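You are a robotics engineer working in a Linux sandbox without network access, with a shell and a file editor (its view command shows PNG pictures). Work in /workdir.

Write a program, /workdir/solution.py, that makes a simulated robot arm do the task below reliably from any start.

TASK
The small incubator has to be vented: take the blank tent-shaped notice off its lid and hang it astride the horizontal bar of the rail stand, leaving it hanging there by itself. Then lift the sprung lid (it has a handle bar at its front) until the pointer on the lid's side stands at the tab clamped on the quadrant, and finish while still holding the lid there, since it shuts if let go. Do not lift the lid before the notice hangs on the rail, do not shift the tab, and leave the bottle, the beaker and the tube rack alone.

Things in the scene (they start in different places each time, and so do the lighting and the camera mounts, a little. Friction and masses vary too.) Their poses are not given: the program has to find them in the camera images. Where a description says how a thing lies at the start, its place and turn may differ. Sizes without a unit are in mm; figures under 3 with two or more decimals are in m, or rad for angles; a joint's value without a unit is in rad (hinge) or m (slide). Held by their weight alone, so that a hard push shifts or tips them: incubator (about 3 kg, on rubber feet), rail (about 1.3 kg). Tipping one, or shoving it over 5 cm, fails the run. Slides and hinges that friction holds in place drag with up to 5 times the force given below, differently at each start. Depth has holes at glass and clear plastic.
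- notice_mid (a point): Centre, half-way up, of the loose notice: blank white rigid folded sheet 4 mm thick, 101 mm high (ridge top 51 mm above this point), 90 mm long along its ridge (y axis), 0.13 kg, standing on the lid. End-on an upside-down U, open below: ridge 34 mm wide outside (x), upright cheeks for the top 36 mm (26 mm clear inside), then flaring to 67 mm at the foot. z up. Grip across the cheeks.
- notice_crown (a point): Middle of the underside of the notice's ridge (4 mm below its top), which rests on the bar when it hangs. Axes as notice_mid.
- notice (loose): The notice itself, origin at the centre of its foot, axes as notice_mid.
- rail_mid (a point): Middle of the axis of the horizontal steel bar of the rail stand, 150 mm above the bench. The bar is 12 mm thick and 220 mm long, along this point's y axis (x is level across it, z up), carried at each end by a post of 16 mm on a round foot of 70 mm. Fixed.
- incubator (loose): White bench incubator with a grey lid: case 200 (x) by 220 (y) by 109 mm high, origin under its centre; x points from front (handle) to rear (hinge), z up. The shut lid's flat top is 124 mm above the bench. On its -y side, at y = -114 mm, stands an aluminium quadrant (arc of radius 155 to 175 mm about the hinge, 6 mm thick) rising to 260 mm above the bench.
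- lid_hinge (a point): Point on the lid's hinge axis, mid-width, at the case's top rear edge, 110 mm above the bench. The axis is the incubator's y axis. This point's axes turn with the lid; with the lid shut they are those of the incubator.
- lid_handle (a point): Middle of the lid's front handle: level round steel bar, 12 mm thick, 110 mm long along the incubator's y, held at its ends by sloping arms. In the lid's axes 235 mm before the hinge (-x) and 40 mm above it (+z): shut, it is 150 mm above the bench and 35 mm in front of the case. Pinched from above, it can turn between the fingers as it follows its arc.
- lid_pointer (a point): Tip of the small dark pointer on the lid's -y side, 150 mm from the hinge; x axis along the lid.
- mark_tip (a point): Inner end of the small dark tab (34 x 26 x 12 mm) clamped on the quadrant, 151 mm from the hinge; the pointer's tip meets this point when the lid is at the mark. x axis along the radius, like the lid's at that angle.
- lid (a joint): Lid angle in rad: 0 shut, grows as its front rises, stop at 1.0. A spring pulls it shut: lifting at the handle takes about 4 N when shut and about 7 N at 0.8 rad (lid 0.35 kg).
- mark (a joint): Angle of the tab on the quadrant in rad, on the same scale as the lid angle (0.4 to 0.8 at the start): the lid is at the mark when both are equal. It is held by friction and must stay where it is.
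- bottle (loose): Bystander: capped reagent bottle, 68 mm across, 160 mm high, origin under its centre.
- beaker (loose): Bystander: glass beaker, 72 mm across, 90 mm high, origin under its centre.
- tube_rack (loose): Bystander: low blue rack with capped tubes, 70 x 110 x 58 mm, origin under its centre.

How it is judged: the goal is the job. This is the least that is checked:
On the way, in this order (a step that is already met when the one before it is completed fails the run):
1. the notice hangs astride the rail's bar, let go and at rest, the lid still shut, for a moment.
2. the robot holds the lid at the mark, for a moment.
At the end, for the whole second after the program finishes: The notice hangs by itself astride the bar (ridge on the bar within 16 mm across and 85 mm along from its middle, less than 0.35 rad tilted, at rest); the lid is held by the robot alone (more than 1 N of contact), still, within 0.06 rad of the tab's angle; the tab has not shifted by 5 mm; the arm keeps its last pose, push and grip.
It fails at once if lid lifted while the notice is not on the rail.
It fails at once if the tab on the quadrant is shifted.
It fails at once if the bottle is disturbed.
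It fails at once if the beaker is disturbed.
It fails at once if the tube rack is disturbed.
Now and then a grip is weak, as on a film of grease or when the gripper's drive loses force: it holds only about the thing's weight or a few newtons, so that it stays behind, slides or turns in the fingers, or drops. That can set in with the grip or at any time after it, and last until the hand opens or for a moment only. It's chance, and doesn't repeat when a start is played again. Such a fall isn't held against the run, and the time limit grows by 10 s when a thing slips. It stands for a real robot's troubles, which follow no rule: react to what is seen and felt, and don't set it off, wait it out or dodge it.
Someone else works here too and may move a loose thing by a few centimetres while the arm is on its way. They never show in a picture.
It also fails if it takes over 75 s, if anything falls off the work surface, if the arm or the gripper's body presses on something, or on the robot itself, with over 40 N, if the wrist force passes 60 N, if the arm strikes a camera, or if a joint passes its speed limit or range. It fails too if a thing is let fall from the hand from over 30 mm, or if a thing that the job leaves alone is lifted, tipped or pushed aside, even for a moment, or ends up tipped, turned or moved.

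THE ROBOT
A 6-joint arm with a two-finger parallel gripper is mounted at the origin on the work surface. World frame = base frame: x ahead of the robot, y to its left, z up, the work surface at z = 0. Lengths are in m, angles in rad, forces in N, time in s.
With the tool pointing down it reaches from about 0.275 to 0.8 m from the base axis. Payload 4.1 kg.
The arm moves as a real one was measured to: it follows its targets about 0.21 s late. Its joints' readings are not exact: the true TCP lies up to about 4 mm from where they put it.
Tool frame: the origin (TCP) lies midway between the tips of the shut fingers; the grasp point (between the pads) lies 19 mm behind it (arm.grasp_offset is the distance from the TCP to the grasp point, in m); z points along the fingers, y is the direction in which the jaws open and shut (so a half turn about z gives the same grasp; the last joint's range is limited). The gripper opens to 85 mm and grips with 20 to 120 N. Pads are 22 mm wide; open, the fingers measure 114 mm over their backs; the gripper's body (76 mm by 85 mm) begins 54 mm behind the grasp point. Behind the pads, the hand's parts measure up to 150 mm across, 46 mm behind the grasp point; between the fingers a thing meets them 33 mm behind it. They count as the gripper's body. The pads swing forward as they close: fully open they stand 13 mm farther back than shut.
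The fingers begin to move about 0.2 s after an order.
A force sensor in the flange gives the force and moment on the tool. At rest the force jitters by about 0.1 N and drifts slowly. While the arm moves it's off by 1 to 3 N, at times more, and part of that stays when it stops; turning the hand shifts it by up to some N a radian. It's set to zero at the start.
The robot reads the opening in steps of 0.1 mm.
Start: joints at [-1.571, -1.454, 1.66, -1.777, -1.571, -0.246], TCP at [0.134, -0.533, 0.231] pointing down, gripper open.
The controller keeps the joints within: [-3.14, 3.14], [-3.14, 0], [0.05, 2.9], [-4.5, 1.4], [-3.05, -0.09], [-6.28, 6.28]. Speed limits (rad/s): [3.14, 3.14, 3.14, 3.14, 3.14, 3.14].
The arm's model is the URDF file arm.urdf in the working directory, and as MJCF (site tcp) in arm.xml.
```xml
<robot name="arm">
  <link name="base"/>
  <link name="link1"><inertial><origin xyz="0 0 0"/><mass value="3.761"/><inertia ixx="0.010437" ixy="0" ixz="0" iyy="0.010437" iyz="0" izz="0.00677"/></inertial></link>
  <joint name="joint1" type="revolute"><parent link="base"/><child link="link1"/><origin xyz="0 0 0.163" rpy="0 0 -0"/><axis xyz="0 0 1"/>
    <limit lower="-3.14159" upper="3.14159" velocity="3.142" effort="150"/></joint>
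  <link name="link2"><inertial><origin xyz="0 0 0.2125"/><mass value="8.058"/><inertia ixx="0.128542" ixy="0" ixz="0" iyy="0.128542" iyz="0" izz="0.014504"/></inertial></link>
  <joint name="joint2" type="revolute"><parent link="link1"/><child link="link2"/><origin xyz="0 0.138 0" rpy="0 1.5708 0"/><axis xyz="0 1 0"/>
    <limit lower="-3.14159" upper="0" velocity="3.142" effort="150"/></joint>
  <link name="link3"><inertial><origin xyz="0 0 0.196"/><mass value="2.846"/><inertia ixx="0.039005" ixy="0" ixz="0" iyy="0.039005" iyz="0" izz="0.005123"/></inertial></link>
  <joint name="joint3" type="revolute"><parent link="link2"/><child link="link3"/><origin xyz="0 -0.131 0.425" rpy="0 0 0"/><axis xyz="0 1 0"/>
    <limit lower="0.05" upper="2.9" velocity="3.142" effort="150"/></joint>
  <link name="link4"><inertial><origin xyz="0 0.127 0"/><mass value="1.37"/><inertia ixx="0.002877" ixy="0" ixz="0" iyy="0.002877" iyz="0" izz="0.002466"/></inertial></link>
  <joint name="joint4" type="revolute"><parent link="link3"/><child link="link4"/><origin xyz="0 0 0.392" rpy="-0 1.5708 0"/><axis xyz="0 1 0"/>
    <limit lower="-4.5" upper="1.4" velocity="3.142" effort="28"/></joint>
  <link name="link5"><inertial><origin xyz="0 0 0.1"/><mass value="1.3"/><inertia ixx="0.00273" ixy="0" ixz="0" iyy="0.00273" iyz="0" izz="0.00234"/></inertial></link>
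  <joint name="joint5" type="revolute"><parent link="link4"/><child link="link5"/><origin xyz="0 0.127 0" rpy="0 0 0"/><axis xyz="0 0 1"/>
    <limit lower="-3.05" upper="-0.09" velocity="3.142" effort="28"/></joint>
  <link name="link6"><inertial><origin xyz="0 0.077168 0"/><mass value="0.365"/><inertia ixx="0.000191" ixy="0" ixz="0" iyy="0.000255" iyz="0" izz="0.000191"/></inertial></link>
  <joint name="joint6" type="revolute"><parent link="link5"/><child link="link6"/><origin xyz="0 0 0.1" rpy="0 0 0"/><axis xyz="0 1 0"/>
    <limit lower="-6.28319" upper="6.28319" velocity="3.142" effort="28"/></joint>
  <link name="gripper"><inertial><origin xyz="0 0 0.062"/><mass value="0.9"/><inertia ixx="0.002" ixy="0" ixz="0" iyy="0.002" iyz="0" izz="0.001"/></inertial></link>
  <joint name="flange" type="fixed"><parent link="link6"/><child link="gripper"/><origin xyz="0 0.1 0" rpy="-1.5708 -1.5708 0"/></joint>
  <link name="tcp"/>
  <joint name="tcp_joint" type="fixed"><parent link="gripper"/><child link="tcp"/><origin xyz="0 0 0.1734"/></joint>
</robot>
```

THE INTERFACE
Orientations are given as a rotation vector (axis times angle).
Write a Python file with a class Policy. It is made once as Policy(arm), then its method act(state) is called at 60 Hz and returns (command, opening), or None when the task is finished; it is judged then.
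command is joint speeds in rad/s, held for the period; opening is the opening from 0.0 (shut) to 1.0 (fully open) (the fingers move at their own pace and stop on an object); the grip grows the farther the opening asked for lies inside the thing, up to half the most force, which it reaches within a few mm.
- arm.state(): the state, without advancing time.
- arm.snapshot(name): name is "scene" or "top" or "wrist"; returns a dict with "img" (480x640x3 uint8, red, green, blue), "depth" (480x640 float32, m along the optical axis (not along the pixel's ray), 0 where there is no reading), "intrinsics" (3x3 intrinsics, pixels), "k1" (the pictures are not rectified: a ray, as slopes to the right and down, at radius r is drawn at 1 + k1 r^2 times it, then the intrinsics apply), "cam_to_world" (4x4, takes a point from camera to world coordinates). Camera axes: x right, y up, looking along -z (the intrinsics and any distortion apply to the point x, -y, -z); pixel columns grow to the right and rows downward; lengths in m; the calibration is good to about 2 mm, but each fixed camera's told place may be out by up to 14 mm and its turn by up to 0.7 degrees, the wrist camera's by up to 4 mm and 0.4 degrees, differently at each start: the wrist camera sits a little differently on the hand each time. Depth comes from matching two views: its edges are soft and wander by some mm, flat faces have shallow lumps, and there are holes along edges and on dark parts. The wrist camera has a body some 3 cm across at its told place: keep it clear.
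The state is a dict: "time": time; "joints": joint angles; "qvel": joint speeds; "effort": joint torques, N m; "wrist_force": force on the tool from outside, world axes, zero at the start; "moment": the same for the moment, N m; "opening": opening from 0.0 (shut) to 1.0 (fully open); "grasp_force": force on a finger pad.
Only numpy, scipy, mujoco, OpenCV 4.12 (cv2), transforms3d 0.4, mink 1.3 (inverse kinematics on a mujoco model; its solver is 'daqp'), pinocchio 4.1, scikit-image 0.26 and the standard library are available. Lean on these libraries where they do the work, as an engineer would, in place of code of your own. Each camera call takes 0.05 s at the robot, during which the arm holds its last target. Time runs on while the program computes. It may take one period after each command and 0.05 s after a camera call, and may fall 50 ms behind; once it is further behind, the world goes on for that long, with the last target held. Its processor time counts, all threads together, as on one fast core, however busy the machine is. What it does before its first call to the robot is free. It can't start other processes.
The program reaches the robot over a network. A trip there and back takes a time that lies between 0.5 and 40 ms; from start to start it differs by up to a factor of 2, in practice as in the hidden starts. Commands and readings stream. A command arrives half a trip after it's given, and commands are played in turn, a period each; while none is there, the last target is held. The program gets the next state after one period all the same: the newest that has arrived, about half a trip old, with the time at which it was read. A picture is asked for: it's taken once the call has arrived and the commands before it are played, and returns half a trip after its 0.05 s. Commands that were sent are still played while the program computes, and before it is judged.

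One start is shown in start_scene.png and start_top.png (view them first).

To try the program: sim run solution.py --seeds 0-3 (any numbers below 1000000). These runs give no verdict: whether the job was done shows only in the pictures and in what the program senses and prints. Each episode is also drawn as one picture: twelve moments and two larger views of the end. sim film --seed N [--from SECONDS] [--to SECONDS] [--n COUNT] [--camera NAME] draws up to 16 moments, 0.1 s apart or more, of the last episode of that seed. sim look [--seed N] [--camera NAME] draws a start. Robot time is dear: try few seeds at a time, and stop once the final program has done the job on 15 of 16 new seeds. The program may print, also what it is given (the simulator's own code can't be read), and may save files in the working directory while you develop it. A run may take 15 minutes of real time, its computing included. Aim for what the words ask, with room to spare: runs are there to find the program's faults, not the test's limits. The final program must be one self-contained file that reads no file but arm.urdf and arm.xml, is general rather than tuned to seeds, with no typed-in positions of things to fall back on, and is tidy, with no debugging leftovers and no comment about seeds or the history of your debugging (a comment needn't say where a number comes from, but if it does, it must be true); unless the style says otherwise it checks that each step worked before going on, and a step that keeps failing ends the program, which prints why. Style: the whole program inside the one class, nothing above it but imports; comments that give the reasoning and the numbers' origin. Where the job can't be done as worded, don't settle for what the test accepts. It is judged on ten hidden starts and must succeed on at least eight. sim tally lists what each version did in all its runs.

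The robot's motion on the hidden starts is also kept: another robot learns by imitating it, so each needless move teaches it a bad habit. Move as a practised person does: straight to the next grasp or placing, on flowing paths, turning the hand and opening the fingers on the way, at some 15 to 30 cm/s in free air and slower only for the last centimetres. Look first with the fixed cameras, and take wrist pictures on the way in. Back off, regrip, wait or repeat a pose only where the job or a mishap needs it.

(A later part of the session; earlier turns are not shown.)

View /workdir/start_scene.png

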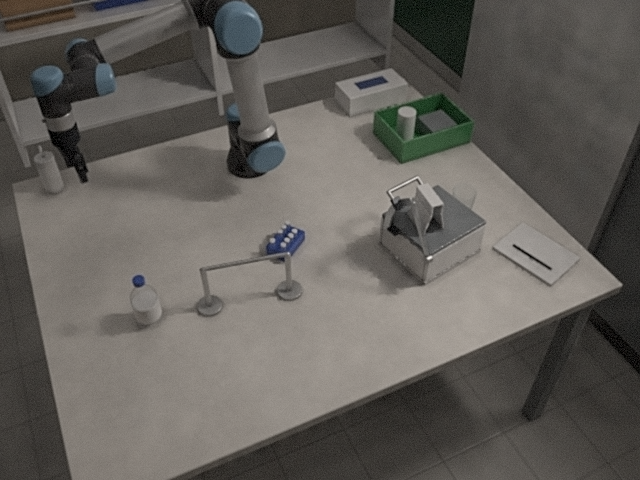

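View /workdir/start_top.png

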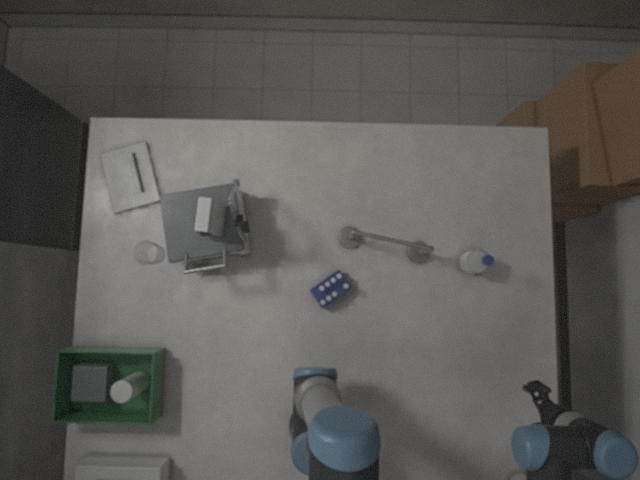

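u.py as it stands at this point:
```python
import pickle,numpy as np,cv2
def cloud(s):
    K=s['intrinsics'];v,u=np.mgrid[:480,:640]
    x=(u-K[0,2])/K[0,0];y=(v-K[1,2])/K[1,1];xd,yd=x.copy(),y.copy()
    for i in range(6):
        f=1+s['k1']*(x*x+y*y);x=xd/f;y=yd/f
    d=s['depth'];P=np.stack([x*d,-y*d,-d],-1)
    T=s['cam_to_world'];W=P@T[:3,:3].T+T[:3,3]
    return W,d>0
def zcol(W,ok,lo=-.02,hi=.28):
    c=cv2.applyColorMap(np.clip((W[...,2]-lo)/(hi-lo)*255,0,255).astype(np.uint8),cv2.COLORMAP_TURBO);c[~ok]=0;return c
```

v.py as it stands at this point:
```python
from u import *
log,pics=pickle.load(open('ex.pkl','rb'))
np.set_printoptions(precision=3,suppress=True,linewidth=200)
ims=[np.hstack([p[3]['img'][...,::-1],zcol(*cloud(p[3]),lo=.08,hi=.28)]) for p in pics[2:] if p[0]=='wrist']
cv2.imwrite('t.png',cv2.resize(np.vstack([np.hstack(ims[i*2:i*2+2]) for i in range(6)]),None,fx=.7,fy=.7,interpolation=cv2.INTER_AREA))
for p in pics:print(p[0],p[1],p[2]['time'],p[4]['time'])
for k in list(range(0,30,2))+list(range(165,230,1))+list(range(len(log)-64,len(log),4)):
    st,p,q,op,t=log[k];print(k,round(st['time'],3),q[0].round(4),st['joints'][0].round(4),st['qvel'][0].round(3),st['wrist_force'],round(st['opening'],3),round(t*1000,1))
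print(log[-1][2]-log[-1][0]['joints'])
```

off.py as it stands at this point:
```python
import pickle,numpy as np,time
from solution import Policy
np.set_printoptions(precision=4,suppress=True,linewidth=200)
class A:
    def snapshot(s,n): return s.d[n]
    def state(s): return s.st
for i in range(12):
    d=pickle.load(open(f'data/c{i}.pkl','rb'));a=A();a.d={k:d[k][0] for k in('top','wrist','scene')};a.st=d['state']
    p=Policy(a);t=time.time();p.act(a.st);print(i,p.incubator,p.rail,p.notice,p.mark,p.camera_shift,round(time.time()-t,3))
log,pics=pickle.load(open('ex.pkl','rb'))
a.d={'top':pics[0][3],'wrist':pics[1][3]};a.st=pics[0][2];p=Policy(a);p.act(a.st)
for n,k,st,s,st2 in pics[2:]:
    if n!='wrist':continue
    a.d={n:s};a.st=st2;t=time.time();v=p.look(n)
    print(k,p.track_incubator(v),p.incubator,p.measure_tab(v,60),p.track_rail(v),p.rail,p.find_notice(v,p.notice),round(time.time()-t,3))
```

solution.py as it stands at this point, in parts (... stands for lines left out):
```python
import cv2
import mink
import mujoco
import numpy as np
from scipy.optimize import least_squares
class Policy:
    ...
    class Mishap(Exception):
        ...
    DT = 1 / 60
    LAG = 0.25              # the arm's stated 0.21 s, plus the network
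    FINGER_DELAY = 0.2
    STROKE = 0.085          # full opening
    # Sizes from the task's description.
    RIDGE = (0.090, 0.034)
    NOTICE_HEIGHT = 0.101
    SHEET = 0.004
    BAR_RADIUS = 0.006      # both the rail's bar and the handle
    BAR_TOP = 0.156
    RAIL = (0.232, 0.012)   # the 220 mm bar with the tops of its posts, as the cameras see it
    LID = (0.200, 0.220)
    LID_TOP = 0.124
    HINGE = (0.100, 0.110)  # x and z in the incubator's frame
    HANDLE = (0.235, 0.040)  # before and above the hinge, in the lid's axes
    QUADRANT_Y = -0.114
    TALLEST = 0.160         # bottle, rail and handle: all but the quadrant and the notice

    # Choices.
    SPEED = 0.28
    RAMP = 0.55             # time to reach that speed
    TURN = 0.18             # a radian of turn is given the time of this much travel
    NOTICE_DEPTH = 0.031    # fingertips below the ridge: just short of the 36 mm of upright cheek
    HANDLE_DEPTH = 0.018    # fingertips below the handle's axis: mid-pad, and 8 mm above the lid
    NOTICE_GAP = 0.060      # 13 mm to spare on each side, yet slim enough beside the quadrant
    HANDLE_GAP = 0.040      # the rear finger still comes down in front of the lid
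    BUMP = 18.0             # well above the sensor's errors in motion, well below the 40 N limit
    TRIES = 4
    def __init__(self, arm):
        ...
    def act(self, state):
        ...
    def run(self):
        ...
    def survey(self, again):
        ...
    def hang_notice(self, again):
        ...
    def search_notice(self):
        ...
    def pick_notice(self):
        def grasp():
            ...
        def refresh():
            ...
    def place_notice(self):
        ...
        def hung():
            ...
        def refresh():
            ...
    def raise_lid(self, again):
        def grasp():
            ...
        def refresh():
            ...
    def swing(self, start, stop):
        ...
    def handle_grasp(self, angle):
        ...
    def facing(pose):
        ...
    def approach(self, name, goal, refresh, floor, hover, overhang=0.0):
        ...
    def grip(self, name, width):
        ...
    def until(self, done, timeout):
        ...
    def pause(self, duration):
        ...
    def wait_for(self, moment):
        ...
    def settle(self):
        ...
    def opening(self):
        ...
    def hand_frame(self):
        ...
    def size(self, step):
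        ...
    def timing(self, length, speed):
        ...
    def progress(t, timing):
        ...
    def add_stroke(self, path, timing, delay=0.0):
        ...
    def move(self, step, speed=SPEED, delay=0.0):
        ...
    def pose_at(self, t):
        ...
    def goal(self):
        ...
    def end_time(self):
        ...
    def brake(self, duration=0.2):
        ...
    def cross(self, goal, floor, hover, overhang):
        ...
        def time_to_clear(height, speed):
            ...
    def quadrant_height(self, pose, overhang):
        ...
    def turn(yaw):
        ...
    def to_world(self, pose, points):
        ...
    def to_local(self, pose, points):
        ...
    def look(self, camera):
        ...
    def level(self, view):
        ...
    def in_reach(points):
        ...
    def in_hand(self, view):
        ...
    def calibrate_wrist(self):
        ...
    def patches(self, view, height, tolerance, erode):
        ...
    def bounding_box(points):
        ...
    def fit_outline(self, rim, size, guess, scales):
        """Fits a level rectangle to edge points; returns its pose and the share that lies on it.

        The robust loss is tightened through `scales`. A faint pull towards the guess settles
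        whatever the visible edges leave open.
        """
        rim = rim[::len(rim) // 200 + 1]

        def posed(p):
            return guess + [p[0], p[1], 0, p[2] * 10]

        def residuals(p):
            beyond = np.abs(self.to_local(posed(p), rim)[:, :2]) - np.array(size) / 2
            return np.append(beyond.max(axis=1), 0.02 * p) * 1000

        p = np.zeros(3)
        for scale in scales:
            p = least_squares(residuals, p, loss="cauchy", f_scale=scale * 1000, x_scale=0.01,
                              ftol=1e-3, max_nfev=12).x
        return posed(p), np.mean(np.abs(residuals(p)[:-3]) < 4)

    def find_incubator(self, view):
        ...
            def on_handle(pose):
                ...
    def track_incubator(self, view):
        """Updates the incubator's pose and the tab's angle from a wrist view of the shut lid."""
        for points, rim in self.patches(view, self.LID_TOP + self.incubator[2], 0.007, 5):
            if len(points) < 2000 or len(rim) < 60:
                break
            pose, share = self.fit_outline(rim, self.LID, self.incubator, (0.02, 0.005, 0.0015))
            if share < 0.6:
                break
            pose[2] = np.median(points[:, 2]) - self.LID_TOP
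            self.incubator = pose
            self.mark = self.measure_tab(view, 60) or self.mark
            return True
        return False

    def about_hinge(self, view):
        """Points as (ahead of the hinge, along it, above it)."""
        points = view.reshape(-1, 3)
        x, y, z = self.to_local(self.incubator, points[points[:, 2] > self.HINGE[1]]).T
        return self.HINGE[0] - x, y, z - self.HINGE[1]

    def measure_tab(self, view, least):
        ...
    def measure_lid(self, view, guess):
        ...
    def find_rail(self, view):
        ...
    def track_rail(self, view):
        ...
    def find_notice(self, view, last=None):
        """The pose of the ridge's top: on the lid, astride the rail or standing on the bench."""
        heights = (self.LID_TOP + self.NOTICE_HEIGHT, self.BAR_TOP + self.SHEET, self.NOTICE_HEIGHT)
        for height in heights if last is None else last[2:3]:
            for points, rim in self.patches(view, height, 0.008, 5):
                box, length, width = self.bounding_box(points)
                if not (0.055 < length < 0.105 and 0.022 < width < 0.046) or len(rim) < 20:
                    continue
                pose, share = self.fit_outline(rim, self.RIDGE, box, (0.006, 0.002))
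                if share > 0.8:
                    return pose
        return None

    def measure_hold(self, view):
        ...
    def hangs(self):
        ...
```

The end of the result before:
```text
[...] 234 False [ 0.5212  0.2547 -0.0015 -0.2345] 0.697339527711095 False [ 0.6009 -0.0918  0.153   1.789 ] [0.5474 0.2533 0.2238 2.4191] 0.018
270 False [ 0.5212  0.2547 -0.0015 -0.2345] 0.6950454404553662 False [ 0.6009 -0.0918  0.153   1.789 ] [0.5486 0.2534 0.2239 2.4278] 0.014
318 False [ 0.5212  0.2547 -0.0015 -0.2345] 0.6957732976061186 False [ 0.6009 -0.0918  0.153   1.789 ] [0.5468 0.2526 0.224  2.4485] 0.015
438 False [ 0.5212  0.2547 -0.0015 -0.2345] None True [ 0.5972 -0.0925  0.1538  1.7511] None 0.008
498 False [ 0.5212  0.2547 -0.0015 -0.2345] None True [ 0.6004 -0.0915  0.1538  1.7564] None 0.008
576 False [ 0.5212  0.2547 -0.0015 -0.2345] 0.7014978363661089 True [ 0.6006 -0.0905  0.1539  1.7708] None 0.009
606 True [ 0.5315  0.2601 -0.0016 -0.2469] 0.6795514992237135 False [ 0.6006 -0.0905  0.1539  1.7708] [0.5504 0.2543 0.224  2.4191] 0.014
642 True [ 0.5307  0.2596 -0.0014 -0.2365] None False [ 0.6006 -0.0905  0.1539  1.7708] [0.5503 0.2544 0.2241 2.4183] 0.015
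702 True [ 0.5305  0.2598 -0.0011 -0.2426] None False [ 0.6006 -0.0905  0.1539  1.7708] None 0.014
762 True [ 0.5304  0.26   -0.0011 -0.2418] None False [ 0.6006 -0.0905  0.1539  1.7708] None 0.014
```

```bash
cd /workdir; cat > v.py <<'E'
import pickle,numpy as np,cv2
from solution import Policy
from u import zcol
class A:
    def snapshot(s,n): return s.d[n]
    def state(s): return s.st
a=A();log,pics=pickle.load(open('ex.pkl','rb'))
a.d={'top':pics[0][3],'wrist':pics[1][3]};a.st=pics[0][2];p=Policy(a);p.act(a.st);p.calibrate_wrist()
ims=[]
inc=np.array([.5305,.2598,0,-.242])
for n,k,st,s,st2 in [pics[0]]+[q for q in pics[2:] if q[0]=='wrist'][:11]:
    a.d={n:s};a.st=st2;v=p.look(n)
    im=np.zeros((480,480,3),np.uint8)
    def px(P):
        L=p.to_local(inc,P);return np.clip((L[:,:2]*1500+[260,240]).astype(int),0,479)
    P=v.reshape(-1,3);P=P[(P[:,2]>.09)&(P[:,2]<.27)];P=P[np.argsort(P[:,2])];q=px(P)
    im[q[:,1],q[:,0]]=zcol(P[None],np.ones((1,len(P)),bool),.08,.28)[0]
    cv2.rectangle(im,(110,75),(410,405),(0,0,255));cv2.line(im,(57,157),(57,322),(0,0,255))
    for pts,rim in list(p.patches(v,.124,.007,5))[:1]+list(p.patches(v,.225,.008,5)):
        for u in px(rim): cv2.circle(im,tuple(int(i) for i in u),1,(255,255,255),-1)
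    ims.append(im)
cv2.imwrite('t.png',np.vstack([np.hstack(ims[i*4:i*4+4]) for i in range(3)]))
E
python v.py
```

View /workdir/t.png

```text
0.0 s, survey: the notice is not to be seen
```

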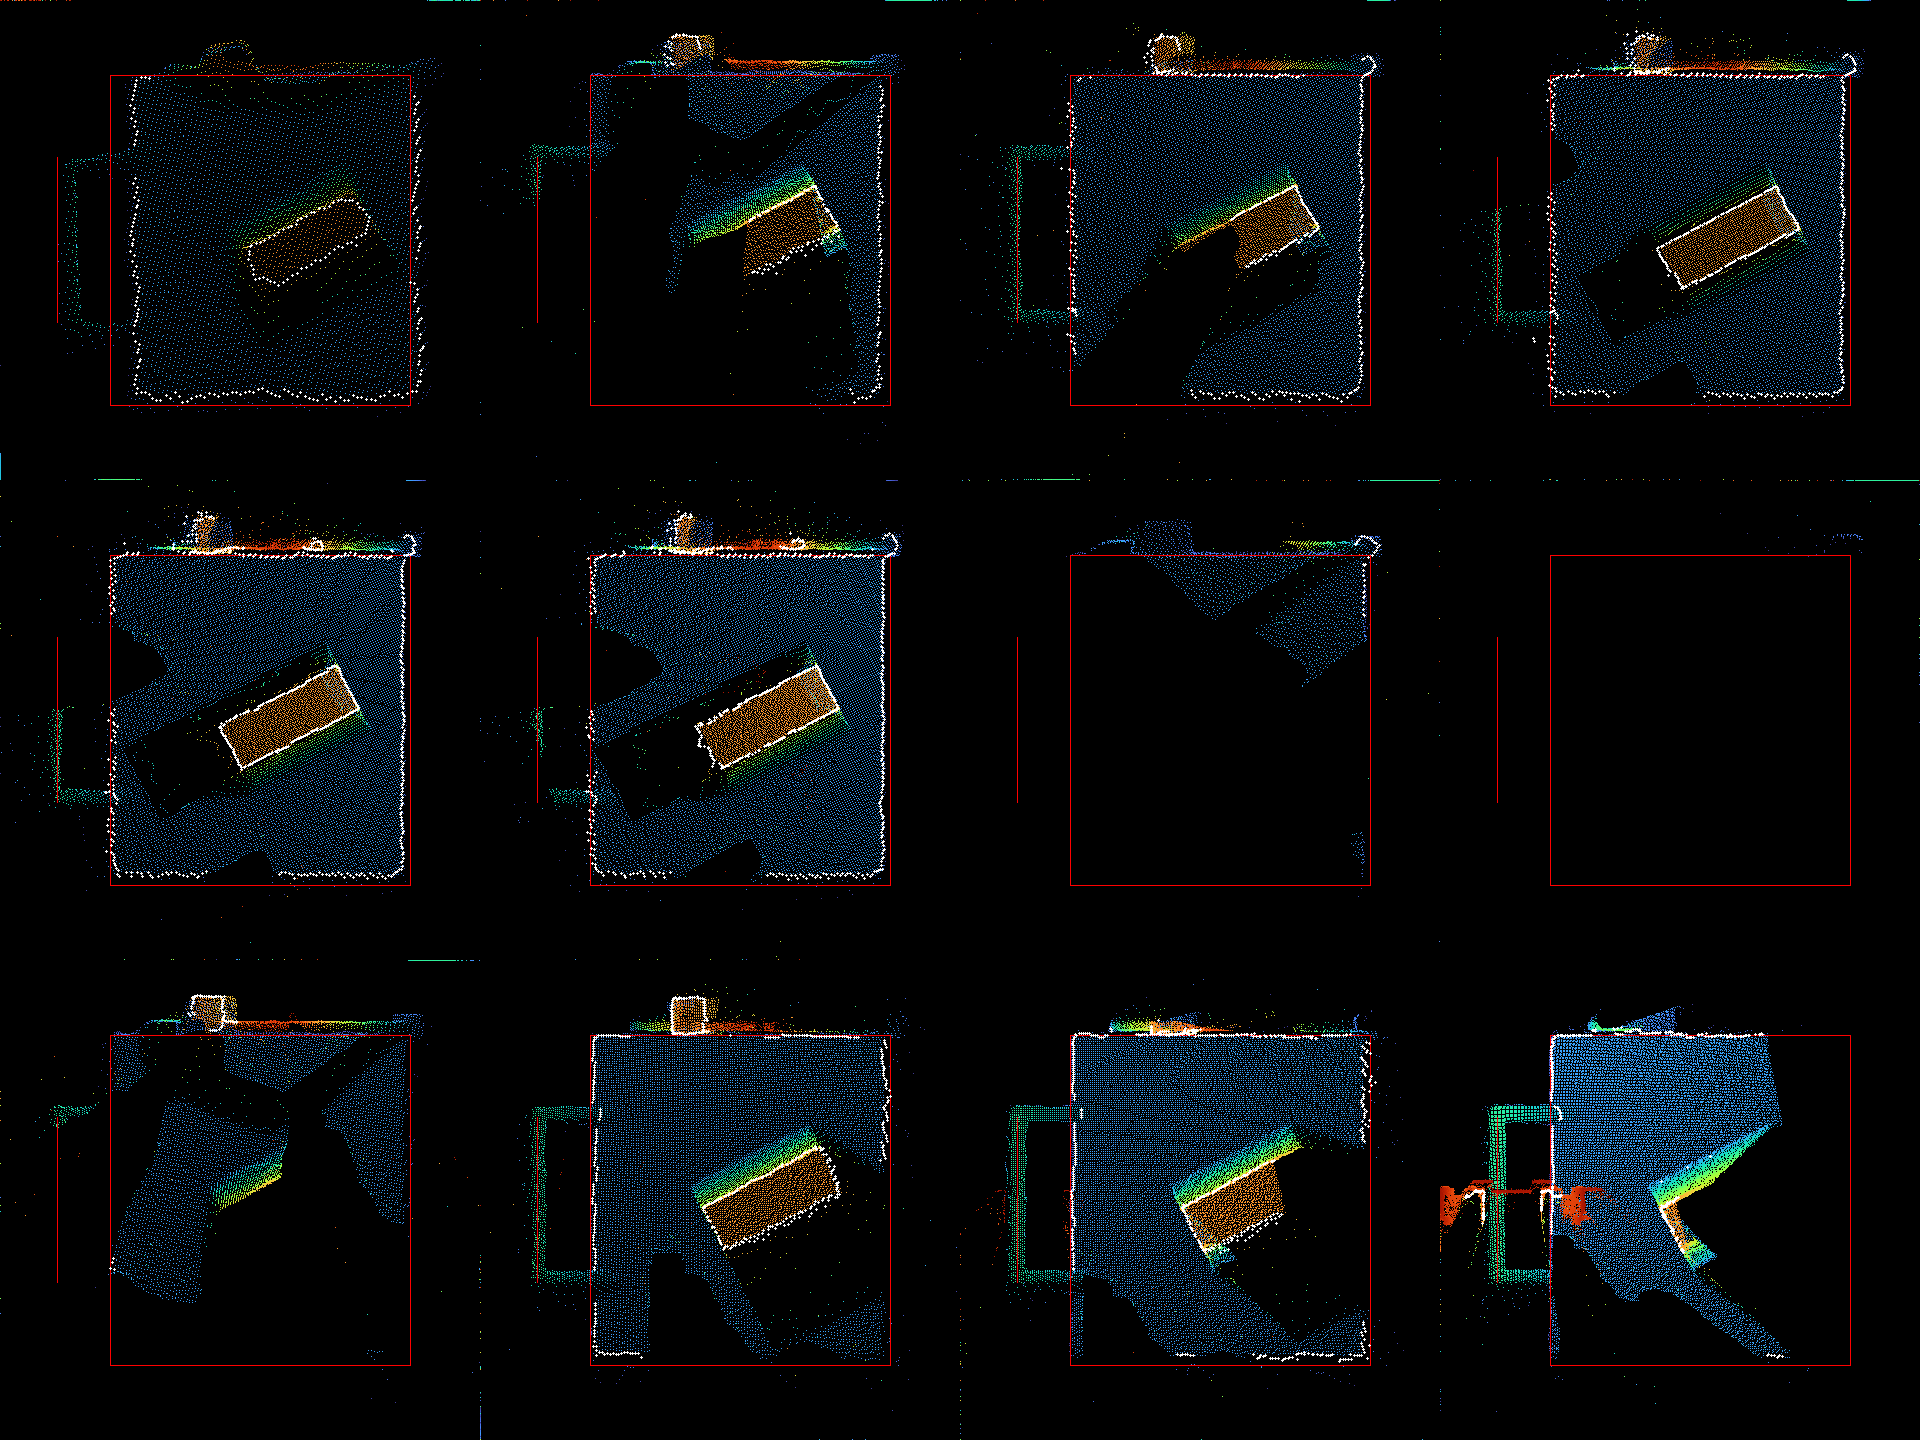

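```bash
cd /workdir; python - <<'E'
s=open('solution.py').read()
s=s.replace("    LID = (0.200, 0.220)\n","    LID = (0.196, 0.214)    # measured in wrist pictures: a little smaller than the case\n")
s=s.replace("return posed(p), np.mean(np.abs(residuals(p)[:-3]) < 4)","return posed(p), np.mean(np.abs(residuals(p)[:-3]) < 2.5 * scales[-1] * 1000)")
s=s.replace("for points, rim in self.patches(view, height, 0.008, 5):","for points, rim in self.patches(view, height, 0.008, 3):")
s=s.replace("self.fit_outline(rim, self.RIDGE, box, (0.006, 0.002))","self.fit_outline(rim, self.RIDGE, box, (0.006, 0.0025))")
s=s.replace("""            self.incubator = pose
""","""            self.incubator = pose
            self.centre_on_handle(view)
""")
s=s.replace('''    def about_hinge(''','''    def centre_on_handle(self, view):
        """Lets the handle itself, where it shows, fix the incubator's place across the jaws."""
        ahead, y, above = self.about_hinge(view)
        bar = ((np.abs(ahead - self.HANDLE[0]) < 0.012) & (np.abs(y) < 0.04)
               & (np.abs(above - self.HANDLE[1] - 0.003) < 0.006))
        if bar.sum() > 150:
            offset = self.HANDLE[0] - np.median(ahead[bar])
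            self.incubator[:3] = self.to_world(self.incubator, np.array([offset, 0, 0]))

    def about_hinge(''')
open('solution.py','w').write(s)
E
python off.py; cat > go.sh <<'E'
cat solution.py devtail.py > dev.py; sim run dev.py --seeds $1
E
```

```text
0 [ 0.5402  0.2565  0.     -0.2394] [ 0.6088 -0.0947  0.156   1.7357] [0.5592 0.256  0.2248 2.4164] 0.6838006126282808 [ 0.     -0.0015  0.    ] 0.06
1 [ 0.4771 -0.1794  0.      0.2264] [0.5418 0.358  0.156  1.5013] [ 0.4642 -0.1796  0.2241  2.949 ] 0.8116101890794519 [0.     0.0025 0.    ] 0.056
2 [ 0.5297  0.2977  0.     -0.2028] [ 0.5803 -0.1979  0.156   1.2227] [0.5675 0.3065 0.2247 0.9139] 0.7355742315358345 [ 0.     -0.0007  0.    ] 0.055
3 [ 0.5968 -0.1342  0.      0.0614] [0.6152 0.2324 0.156  1.2943] [ 0.6075 -0.1026  0.2249  2.6366] 0.5447780135385654 [ 0.     -0.0004  0.    ] 0.06
0.0 s, survey: the notice is not to be seen
4 [ 0.5973  0.1558  0.     -0.2324] [ 0.6464 -0.1696  0.156   1.2753] None None [0. 0. 0.] 0.064
5 [ 0.536  -0.3014  0.     -0.1214] [0.6807 0.236  0.156  1.1984] [ 0.5569 -0.2886  0.2242  1.9729] 0.4455950337290504 [ 0.     -0.0012  0.    ] 0.07
0.0 s, survey: the notice is not to be seen
6 [ 0.5898  0.2231  0.     -0.0602] [ 0.579  -0.1491  0.156   1.4479] None None [0. 0. 0.] 0.064
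7 [ 0.5813 -0.1932  0.     -0.1113] [0.637  0.2783 0.156  1.8431] [ 0.5752 -0.1933  0.2252  0.0733] 0.44982921448289137 [0.     0.0009 0.    ] 0.069
8 [0.5292 0.1662 0.     0.1345] [ 0.6238 -0.3284  0.156   1.481 ] [0.5546 0.1971 0.2259 1.6879] 0.5393056967427075 [0.     0.0012 0.    ] 0.073
9 [ 0.5544 -0.2827  0.      0.1599] [0.5847 0.2623 0.156  1.8925] [ 0.5668 -0.262   0.2249  1.9124] None [ 0.     -0.0018  0.    ] 0.073
10 [ 0.5835  0.2862  0.     -0.1883] [ 0.5366 -0.2792  0.156   1.8378] [ 0.6245  0.2911  0.2255 -0.0021] 0.8130528282617748 [0.     0.0022 0.    ] 0.071
11 [ 0.5416  0.2253  0.     -0.216 ] [ 0.5419 -0.0743  0.156   1.2842] [0.5849 0.1949 0.2254 1.3705] 0.6187262375875044 [ 0.     -0.0012  0.    ] 0.077
180 True [ 0.525   0.2581 -0.0015 -0.2345] 0.6885597764710832 True [ 0.6021 -0.0908  0.153   1.789 ] [0.5479 0.2551 0.2239 2.4228] 0.018
210 True [ 0.5296  0.2571 -0.0017 -0.2438] 0.6762274979786256 False [ 0.6021 -0.0908  0.153   1.789 ] [0.5478 0.2547 0.2238 2.4189] 0.012
234 True [ 0.5298  0.2562 -0.0018 -0.2354] None False [ 0.6021 -0.0908  0.153   1.789 ] [0.5485 0.2544 0.2238 2.4176] 0.013
270 True [ 0.5273  0.2575 -0.0017 -0.2397] None False [ 0.6021 -0.0908  0.153   1.789 ] [0.548  0.2531 0.2239 2.4261] 0.016
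318 True [ 0.5273  0.2571 -0.0016 -0.2377] 0.6793161486730396 False [ 0.6021 -0.0908  0.153   1.789 ] [0.5484 0.2543 0.224  2.4036] 0.017
438 False [ 0.5273  0.2571 -0.0016 -0.2377] None True [ 0.5986 -0.092   0.1538  1.7511] None 0.008
498 False [ 0.5273  0.2571 -0.0016 -0.2377] None True [ 0.6019 -0.0912  0.1538  1.7564] None 0.009
576 False [ 0.5273  0.2571 -0.0016 -0.2377] 0.6894845199962499 True [ 0.6021 -0.0906  0.1539  1.7707] None 0.008
606 True [ 0.5311  0.257  -0.0016 -0.2443] 0.6827966752914292 False [ 0.6021 -0.0906  0.1539  1.7707] [0.5518 0.2541 0.224  2.4208] 0.013
642 True [ 0.5305  0.2568 -0.0014 -0.2358] None False [ 0.6021 -0.0906  0.1539  1.7707] [0.5519 0.2541 0.2241 2.4181] 0.017
702 True [ 0.5299  0.257  -0.0011 -0.2421] None False [ 0.6021 -0.0906  0.1539  1.7707] None 0.014
762 True [ 0.5298  0.2574 -0.0011 -0.2397] None False [ 0.6021 -0.0906  0.1539  1.7707] None 0.019
```

```bash
cd /workdir; python - <<'E'
s=open('solution.py').read()
s=s.replace("""(0.006, 0.0025))
                if share > 0.8:""","""(0.006, 0.003))
                if share > 0.7:""")
open('solution.py','w').write(s)
E
python off.py | head -12 | cut -c1-150; sh go.sh 0; cat notes/0.txt
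cat > lg.py <<'E'
import pickle,sys,numpy as np,mujoco,cv2
from u import *
m=mujoco.MjModel.from_xml_path('arm.xml');D=mujoco.MjData(m)
np.set_printoptions(precision=3,suppress=True,linewidth=200)
log,pics=pickle.load(open(f'runs/{sys.argv[1]}.pkl','rb'))
a,b,n=(float(sys.argv[2]),float(sys.argv[3]),int(sys.argv[4])) if len(sys.argv)>2 else (0,0,1)
pp=None
for st,p,g in log[::n]:
    D.qpos[:]=st['joints'];mujoco.mj_kinematics(m,D);x=D.site_xpos[0].copy()
    v=0 if pp is None else np.linalg.norm(x-pp[0])/max(st['time']-pp[1],1e-3);pp=(x,st['time'])
    if a<=st['time']<b:print('%.2f'%st['time'],p,x,'v%.2f'%v,st['wrist_force'].round(1),'gap %.0f %.1f gf %.1f'%(g*1000,st['opening']*85,st['grasp_force']))
ims=[]
for n,t,s,_ in pics[2:]:
    im=np.hstack([s['img'][...,::-1],zcol(*cloud(s),lo=.0,hi=.33)]);cv2.putText(im,'%.2f'%t,(10,30),0,1,(0,0,255),2);ims.append(im)
ims=ims[:16]
if len(ims)%2:ims.append(ims[0]*0)
cv2.imwrite('t.png',cv2.resize(np.vstack([np.hstack(ims[i:i+2]) for i in range(0,len(ims),2)]),None,fx=.6,fy=.6,interpolation=cv2.INTER_AREA))
E
python lg.py 0 0 99 8
```

View /workdir/t.png

```text
0 [ 0.5402  0.2565  0.     -0.2394] [ 0.6088 -0.0947  0.156   1.7357] [0.5591 0.2559 0.2248 2.4169] 0.6838006126282808 [ 0.     -0.0015  0.    ] 0.062
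1 [ 0.4771 -0.1794  0.      0.2264] [0.5418 0.358  0.156  1.5013] [ 0.4644 -0.1798  0.2241  2.9527] 0.8116101890794519 [0.     0.0025 0.    ] 0.063
2 [ 0.5297  0.2977  0.     -0.2028] [ 0.5803 -0.1979  0.156   1.2227] [0.5678 0.3061 0.2247 0.919 ] 0.7355742315358345 [ 0.     -0.0007  0.    ] 0.057
3 [ 0.5968 -0.1342  0.      0.0614] [0.6152 0.2324 0.156  1.2943] [ 0.6073 -0.1025  0.2249  2.6485] 0.5447780135385654 [ 0.     -0.0004  0.    ] 0.058
4 [ 0.5973  0.1558  0.     -0.2324] [ 0.6464 -0.1696  0.156   1.2753] [0.638  0.1233 0.224  1.2226] 0.4933322365270311 [ 0.     -0.0002  0.    ] 0.054
5 [ 0.536  -0.3014  0.     -0.1214] [0.6807 0.236  0.156  1.1984] [ 0.557  -0.2884  0.2242  1.9793] 0.4455950337290504 [ 0.     -0.0012  0.    ] 0.061
6 [ 0.5898  0.2231  0.     -0.0602] [ 0.579  -0.1491  0.156   1.4479] [0.6193 0.1965 0.2245 1.7924] 0.6318601006134815 [ 0.     -0.0014  0.    ] 0.08
7 [ 0.5813 -0.1932  0.     -0.1113] [0.637  0.2783 0.156  1.8431] [ 0.575  -0.1936  0.2252  0.0673] 0.44982921448289137 [0.     0.0009 0.    ] 0.075
8 [0.5292 0.1662 0.     0.1345] [ 0.6238 -0.3284  0.156   1.481 ] [0.5549 0.1971 0.2259 1.683 ] 0.5393056967427075 [0.     0.0012 0.    ] 0.081
9 [ 0.5544 -0.2827  0.      0.1599] [0.5847 0.2623 0.156  1.8925] [ 0.5665 -0.262   0.2249  1.9022] None [ 0.     -0.0018  0.    ] 0.085
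10 [ 0.5835  0.2862  0.     -0.1883] [ 0.5366 -0.2792  0.156   1.8378] [ 0.6244  0.291   0.2255 -0.0022] 0.8130528282617748 [0.     0.0022 0.    ] 0.0
11 [ 0.5416  0.2253  0.     -0.216 ] [ 0.5419 -0.0743  0.156   1.2842] [0.5849 0.1948 0.2254 1.3683] 0.6187262375875044 [ 0.     -0.0012  0.    ] 0.08
seed 0: ran (11.99 s)
  peaks (forces smoothed over 0.04 s; joint_speed as a share of its limit): {'wrist_N': 2.99, 'joint_speed': 0.25}
  printed:
    6.9 s: the rail is not where it was seen
    Traceback (most recent call last):
      File "/workdir/dev.py", line 629, in act
        try: r=_Base.act(s,st)
               ~~~~~~~~~^^^^^^
      File "/workdir/dev.py", line 71, in act
        next(self.job)
        ~~~~^^^^^^^^^^
      File "/workdir/dev.py", line 91, in run
        yield from step(again=attempt > 0)
      File "/workdir/dev.py", line 184, in raise_lid
        yield from self.approach("handle", grasp, refresh, self.TALLEST + 0.02, hover=0.27)
      File "/workdir/dev.py", line 223, in approach
        seen = yield from refresh()
               ^^^^^^^^^^^^^^^^^^^^
    TypeError: 'bool' object is not iterable
    
    log 0
seed 0 drawn, picture: /workdir/pics/film_14_0.png
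1 run
   [0.05] find_incubator -> [ 0.5406  0.2554  0.     -0.248 ]  (8 ms)
   [0.05] find_rail -> [ 0.6087 -0.0938  0.156   1.7189]  (4 ms)
   [0.05] find_notice -> [0.5624 0.2529 0.2242 2.3998]  (4 ms)
   [0.05] measure_tab -> None  (0 ms)
   [0.10] calibrate_wrist -> None [ 0.     -0.0015  0.    ] (29 ms)
   [3.23] find_notice -> [0.5478 0.255  0.2239 2.4103]  (3 ms)
   [3.25] measure_tab -> 0.6897  (0 ms)
   [3.25] track_incubator -> True [ 0.5249  0.2571 -0.0014 -0.2378] (8 ms)
   [3.84] find_notice -> [0.5487 0.2541 0.2239 2.4001]  (4 ms)
   [3.86] measure_tab -> 0.6685  (4 ms)
   [3.86] track_incubator -> True [ 0.5299  0.2562 -0.0017 -0.2346] (10 ms)
   [5.97] measure_hold -> 0.031  (0 ms)
   [5.99] track_rail -> False [ 0.6087 -0.0938  0.156   1.7189] (0 ms)
   [6.89] measure_hold -> 0.0309  (0 ms)
   [6.91] track_rail -> True [ 0.6007 -0.0953  0.1537  1.7564] (6 ms)
   [7.59] measure_hold -> 0.031  (0 ms)
   [7.61] track_rail -> True [ 0.5995 -0.0907  0.1539  1.7614] (2 ms)
   [8.06] measure_hold -> 0.0309  (1 ms)
   [8.07] track_rail -> True [ 0.5999 -0.0904  0.1539  1.7573] (2 ms)
   [10.69] track_incubator -> False [ 0.5299  0.2562 -0.0017 -0.2346] (0 ms)
0.00 [ 0.134 -0.533  0.231 -1.325] [ 0.134 -0.533  0.231] v0.00 [0. 0. 0.] gap 85 85.0 gf 0.0
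0.23 [ 0.134 -0.533  0.234 -1.325] [ 0.134 -0.533  0.231] v0.00 [-0.1 -0.  -0.2] gap 60 85.0 gf 0.0
0.37 [ 0.137 -0.527  0.248 -1.32 ] [ 0.134 -0.533  0.233] v0.01 [-0.5  0.1 -0.4] gap 60 79.4 gf 0.0
0.50 [ 0.147 -0.51   0.272 -1.308] [ 0.136 -0.53   0.241] v0.07 [-0.5 -0.6 -0.8] gap 60 61.3 gf 0.0
0.63 [ 0.162 -0.482  0.292 -1.287] [ 0.142 -0.519  0.259] v0.16 [-1.3  0.3 -1.3] gap 60 60.0 gf 0.0
0.77 [ 0.18  -0.45   0.3   -1.263] [ 0.154 -0.498  0.279] v0.23 [-3.  -1.2  2.1] gap 60 60.0 gf 0.0
0.90 [ 0.197 -0.417  0.3   -1.238] [ 0.169 -0.47   0.292] v0.26 [-1.5 -1.1  0.1] gap 60 60.0 gf 0.0
1.03 [ 0.215 -0.384  0.3   -1.214] [ 0.187 -0.438  0.298] v0.27 [-0.5  0.9  1.3] gap 60 60.0 gf 0.0
1.17 [ 0.233 -0.351  0.3   -1.19 ] [ 0.205 -0.406  0.3  ] v0.28 [-0.5 -0.2 -1. ] gap 60 60.0 gf 0.0
1.30 [ 0.251 -0.318  0.3   -1.166] [ 0.223 -0.373  0.3  ] v0.28 [-2.8 -0.3 -0.4] gap 60 60.0 gf 0.0
1.43 [ 0.269 -0.286  0.3   -1.141] [ 0.241 -0.34   0.3  ] v0.28 [-0.9 -1.3 -0.5] gap 60 60.0 gf 0.0
1.57 [ 0.287 -0.253  0.3   -1.117] [ 0.258 -0.308  0.3  ] v0.28 [-2.6  0.1 -0. ] gap 60 60.0 gf 0.0
1.70 [ 0.305 -0.22   0.3   -1.093] [ 0.276 -0.275  0.3  ] v0.28 [-1.8  0.  -0.3] gap 60 60.0 gf 0.0
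1.83 [ 0.322 -0.187  0.3   -1.068] [ 0.294 -0.242  0.3  ] v0.28 [-2.1  0.3 -0.2] gap 60 60.0 gf 0.0
1.97 [ 0.34  -0.155  0.3   -1.044] [ 0.312 -0.21   0.3  ] v0.28 [-1.  -1.1 -0.4] gap 60 60.0 gf 0.0
2.10 [ 0.358 -0.122  0.3   -1.02 ] [ 0.33  -0.177  0.3  ] v0.28 [-2.8  0.   1. ] gap 60 60.0 gf 0.0
2.23 [ 0.376 -0.089  0.3   -0.995] [ 0.348 -0.144  0.3  ] v0.28 [-2.9  0.8  0.4] gap 60 60.0 gf 0.0
2.37 [ 0.394 -0.056  0.3   -0.971] [ 0.366 -0.112  0.3  ] v0.28 [-3.9  0.2 -0.7] gap 60 60.0 gf 0.0
2.50 [ 0.412 -0.023  0.3   -0.947] [ 0.383 -0.079  0.3  ] v0.28 [-3.9 -0.2 -0.4] gap 60 60.0 gf 0.0
2.63 [ 0.43   0.009  0.3   -0.922] [ 0.401 -0.046  0.3  ] v0.28 [-3.5 -0.4  0. ] gap 60 60.0 gf 0.0
2.77 [ 0.448  0.042  0.3   -0.898] [ 0.419 -0.014  0.3  ] v0.28 [-2.1  1.9 -1.6] gap 60 60.0 gf 0.0
2.90 [ 0.465  0.075  0.3   -0.874] [0.437 0.019 0.3  ] v0.28 [-3.  -1.2  0.5] gap 60 60.0 gf 0.0
3.03 [ 0.483  0.108  0.3   -0.849] [0.455 0.052 0.3  ] v0.28 [-3.3 -1.4  1.9] gap 60 60.0 gf 0.0
3.17 [ 0.501  0.14   0.3   -0.825] [0.472 0.085 0.301] v0.28 [-5.1 -0.4 -1.1] gap 60 60.0 gf 0.0
3.35 [ 0.517  0.174  0.299 -0.799] [0.494 0.126 0.3  ] v0.25 [-5.  -2.2  0.4] gap 60 60.0 gf 0.0
3.48 [ 0.526  0.207  0.292 -0.769] [0.508 0.154 0.3  ] v0.23 [-4.3  0.5 -0.3] gap 60 60.0 gf 0.0
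3.62 [ 0.537  0.234  0.276 -0.746] [0.52  0.185 0.296] v0.25 [-5.4 -0.8 -0.9] gap 60 60.0 gf 0.0
3.75 [ 0.545  0.25   0.252 -0.735] [0.53  0.215 0.285] v0.25 [-4.9 -0.   0.1] gap 60 60.0 gf 0.0
3.94 [ 0.548  0.255  0.226 -0.732] [0.542 0.242 0.259] v0.21 [-5.5  0.7 -1. ] gap 60 60.0 gf 0.0
4.08 [ 0.548  0.254  0.206 -0.738] [0.546 0.25  0.24 ] v0.16 [-4.4 -0.8  1.2] gap 60 60.0 gf 0.0
4.21 [ 0.549  0.254  0.195 -0.741] [0.548 0.253 0.219] v0.15 [-4.2 -0.8  0.3] gap 60 60.0 gf 0.0
4.34 [ 0.549  0.254  0.193 -0.741] [0.548 0.254 0.204] v0.11 [-5.6 -0.8 -0.9] gap 60 60.0 gf 0.0
4.47 [ 0.549  0.254  0.193 -0.741] [0.549 0.254 0.197] v0.06 [-4.7  0.3 -0.5] gap 0 60.0 gf 0.0
4.61 [ 0.549  0.254  0.193 -0.741] [0.549 0.254 0.194] v0.02 [-5.3 -0.3  0.3] gap 0 60.0 gf 0.0
4.74 [ 0.549  0.254  0.193 -0.741] [0.549 0.254 0.193] v0.01 [-5.3 -0.5  0.2] gap 0 49.4 gf 0.0
4.88 [ 0.549  0.254  0.193 -0.741] [0.549 0.254 0.193] v0.00 [-5.7 -1.   3.2] gap 0 33.0 gf 61.6
5.01 [ 0.549  0.254  0.196 -0.741] [0.549 0.254 0.193] v0.00 [-5.4 -0.6  1.9] gap 0 33.0 gf 61.6
5.14 [ 0.549  0.254  0.211 -0.741] [0.549 0.254 0.195] v0.01 [-6.  -0.9 -3.2] gap 0 33.0 gf 61.1
5.28 [ 0.549  0.253  0.238 -0.744] [0.549 0.254 0.203] v0.07 [-5.2 -1.3 -2.9] gap 0 33.0 gf 61.1
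5.41 [ 0.551  0.242  0.275 -0.764] [0.549 0.253 0.223] v0.15 [-6.   1.1 -3.9] gap 0 33.0 gf 61.1
5.54 [ 0.555  0.219  0.311 -0.811] [0.551 0.247 0.253] v0.23 [-5.3  0.7 -1. ] gap 0 33.0 gf 61.2
5.67 [ 0.561  0.185  0.34  -0.877] [0.554 0.231 0.288] v0.29 [-3.8  0.8 -0.4] gap 0 33.0 gf 61.2
5.81 [ 0.567  0.148  0.356 -0.949] [0.559 0.204 0.32 ] v0.32 [-3.3  0.1 -0.1] gap 0 33.0 gf 61.2
5.99 [ 0.573  0.111  0.361 -1.021] [0.567 0.158 0.348] v0.30 [-1.7  0.5 -0.1] gap 0 33.0 gf 61.2
6.12 [ 0.58   0.074  0.359 -1.093] [0.571 0.128 0.357] v0.23 [-3.5  1.3 -0.7] gap 0 33.0 gf 61.2
6.26 [ 0.586  0.038  0.35  -1.165] [0.577 0.097 0.359] v0.24 [-4.4 -0.5 -0.3] gap 0 33.0 gf 61.2
6.39 [ 0.592  0.001  0.331 -1.237] [0.583 0.061 0.354] v0.27 [-2.2  0.1 -1.1] gap 0 33.0 gf 61.2
6.53 [ 0.599 -0.036  0.306 -1.309] [0.589 0.025 0.341] v0.29 [-2.7 -1.4 -1.1] gap 0 33.0 gf 61.2
6.66 [ 0.604 -0.067  0.279 -1.371] [ 0.596 -0.011  0.321] v0.32 [ 1.8  0.2 -1. ] gap 0 33.0 gf 61.2
6.79 [ 0.607 -0.087  0.253 -1.409] [ 0.602 -0.045  0.296] v0.32 [-0.1 -1.2 -1.7] gap 0 33.0 gf 61.2
6.97 [ 0.609 -0.095  0.229 -1.425] [ 0.606 -0.077  0.262] v0.26 [ 0.7 -0.6 -0.9] gap 0 33.0 gf 61.2
7.11 [ 0.609 -0.097  0.233 -1.429] [ 0.608 -0.088  0.242] v0.17 [ 0.3  0.4 -1.8] gap 0 33.0 gf 61.2
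7.24 [ 0.609 -0.097  0.253 -1.429] [ 0.609 -0.094  0.235] v0.07 [ 1.1  0.3 -3.4] gap 0 33.0 gf 61.2
7.38 [ 0.609 -0.097  0.269 -1.429] [ 0.609 -0.096  0.244] v0.07 [ 1.6  0.  -2.2] gap 0 33.0 gf 61.2
7.51 [ 0.609 -0.097  0.272 -1.429] [ 0.609 -0.097  0.259] v0.11 [ 0.5  0.5 -1.5] gap 0 33.0 gf 61.2
7.69 [ 0.608 -0.096  0.271 -1.424] [ 0.609 -0.097  0.269] v0.06 [ 0.9  0.4 -1.3] gap 0 33.0 gf 61.2
7.83 [ 0.603 -0.093  0.266 -1.397] [ 0.609 -0.096  0.271] v0.01 [ 1.3  0.  -1.7] gap 0 33.0 gf 61.2
7.96 [ 0.6   -0.091  0.25  -1.38 ] [ 0.606 -0.095  0.268] v0.03 [ 0.5 -0.  -0.9] gap 0 33.0 gf 61.2
8.14 [ 0.6   -0.091  0.227 -1.38 ] [ 0.601 -0.092  0.254] v0.08 [-0.5 -0.3 -0.7] gap 0 33.0 gf 61.2
8.28 [ 0.6   -0.091  0.2   -1.383] [ 0.6   -0.091  0.238] v0.12 [ 0.8  0.2 -0.7] gap 0 33.0 gf 61.2
8.41 [ 0.6   -0.09   0.174 -1.384] [ 0.6   -0.091  0.216] v0.17 [ 0.3 -0.5 -0.5] gap 0 33.0 gf 61.2
8.54 [ 0.6   -0.09   0.15  -1.384] [ 0.6   -0.091  0.191] v0.19 [ 0.6  0.1 -1.6] gap 0 33.0 gf 61.2
8.68 [ 0.6   -0.09   0.135 -1.384] [ 0.6   -0.091  0.166] v0.18 [ 0.8 -0.9 -2.5] gap 0 33.0 gf 61.2
8.81 [ 0.6   -0.09   0.129 -1.384] [ 0.6   -0.09   0.146] v0.15 [ 0.8  0.1 -2.4] gap 0 33.0 gf 61.2
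8.94 [ 0.6   -0.09   0.128 -1.384] [ 0.6   -0.09   0.135] v0.09 [-0.3 -0.6 -2. ] gap 0 33.0 gf 61.2
9.07 [ 0.6   -0.09   0.128 -1.384] [ 0.6  -0.09  0.13] v0.04 [ 0.2 -0.5 -1.2] gap 60 33.0 gf 61.2
9.21 [ 0.6   -0.09   0.128 -1.384] [ 0.6   -0.09   0.128] v0.01 [-0.1 -0.5 -0.5] gap 60 34.4 gf 0.1
9.34 [ 0.6   -0.09   0.129 -1.384] [ 0.6   -0.09   0.128] v0.00 [0.6 0.1 0.3] gap 60 53.6 gf 0.0
9.47 [ 0.6   -0.09   0.139 -1.384] [ 0.6   -0.09   0.129] v0.00 [ 0.7 -0.2  0.1] gap 60 60.0 gf 0.0
9.61 [ 0.6   -0.09   0.162 -1.385] [ 0.6   -0.09   0.134] v0.04 [ 1.6 -0.5  0.1] gap 60 60.0 gf 0.0
9.74 [ 0.596 -0.083  0.196 -1.393] [ 0.6  -0.09  0.15] v0.12 [ 0.3 -0.3 -1.2] gap 60 60.0 gf 0.0
9.88 [ 0.586 -0.064  0.233 -1.414] [ 0.598 -0.086  0.176] v0.20 [ 0.1 -0.3 -0.6] gap 60 60.0 gf 0.0
10.01 [ 0.57  -0.034  0.264 -1.447] [ 0.592 -0.073  0.21 ] v0.27 [-0.1  0.7 -2.1] gap 60 60.0 gf 0.0
10.14 [ 0.553 -0.002  0.284 -1.483] [ 0.58  -0.051  0.243] v0.31 [ 1.5  0.6 -1.5] gap 60 60.0 gf 0.0
10.28 [ 0.535  0.031  0.29  -1.52 ] [ 0.565 -0.021  0.269] v0.32 [-0.4 -1.5  0.9] gap 60 60.0 gf 0.0
10.41 [ 0.518  0.064  0.291 -1.557] [0.548 0.011 0.283] v0.29 [-0.2  0.2  1.3] gap 60 60.0 gf 0.0
10.54 [ 0.5    0.097  0.291 -1.593] [0.53  0.043 0.289] v0.28 [ 3.6 -1.5  1.1] gap 60 60.0 gf 0.0
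```

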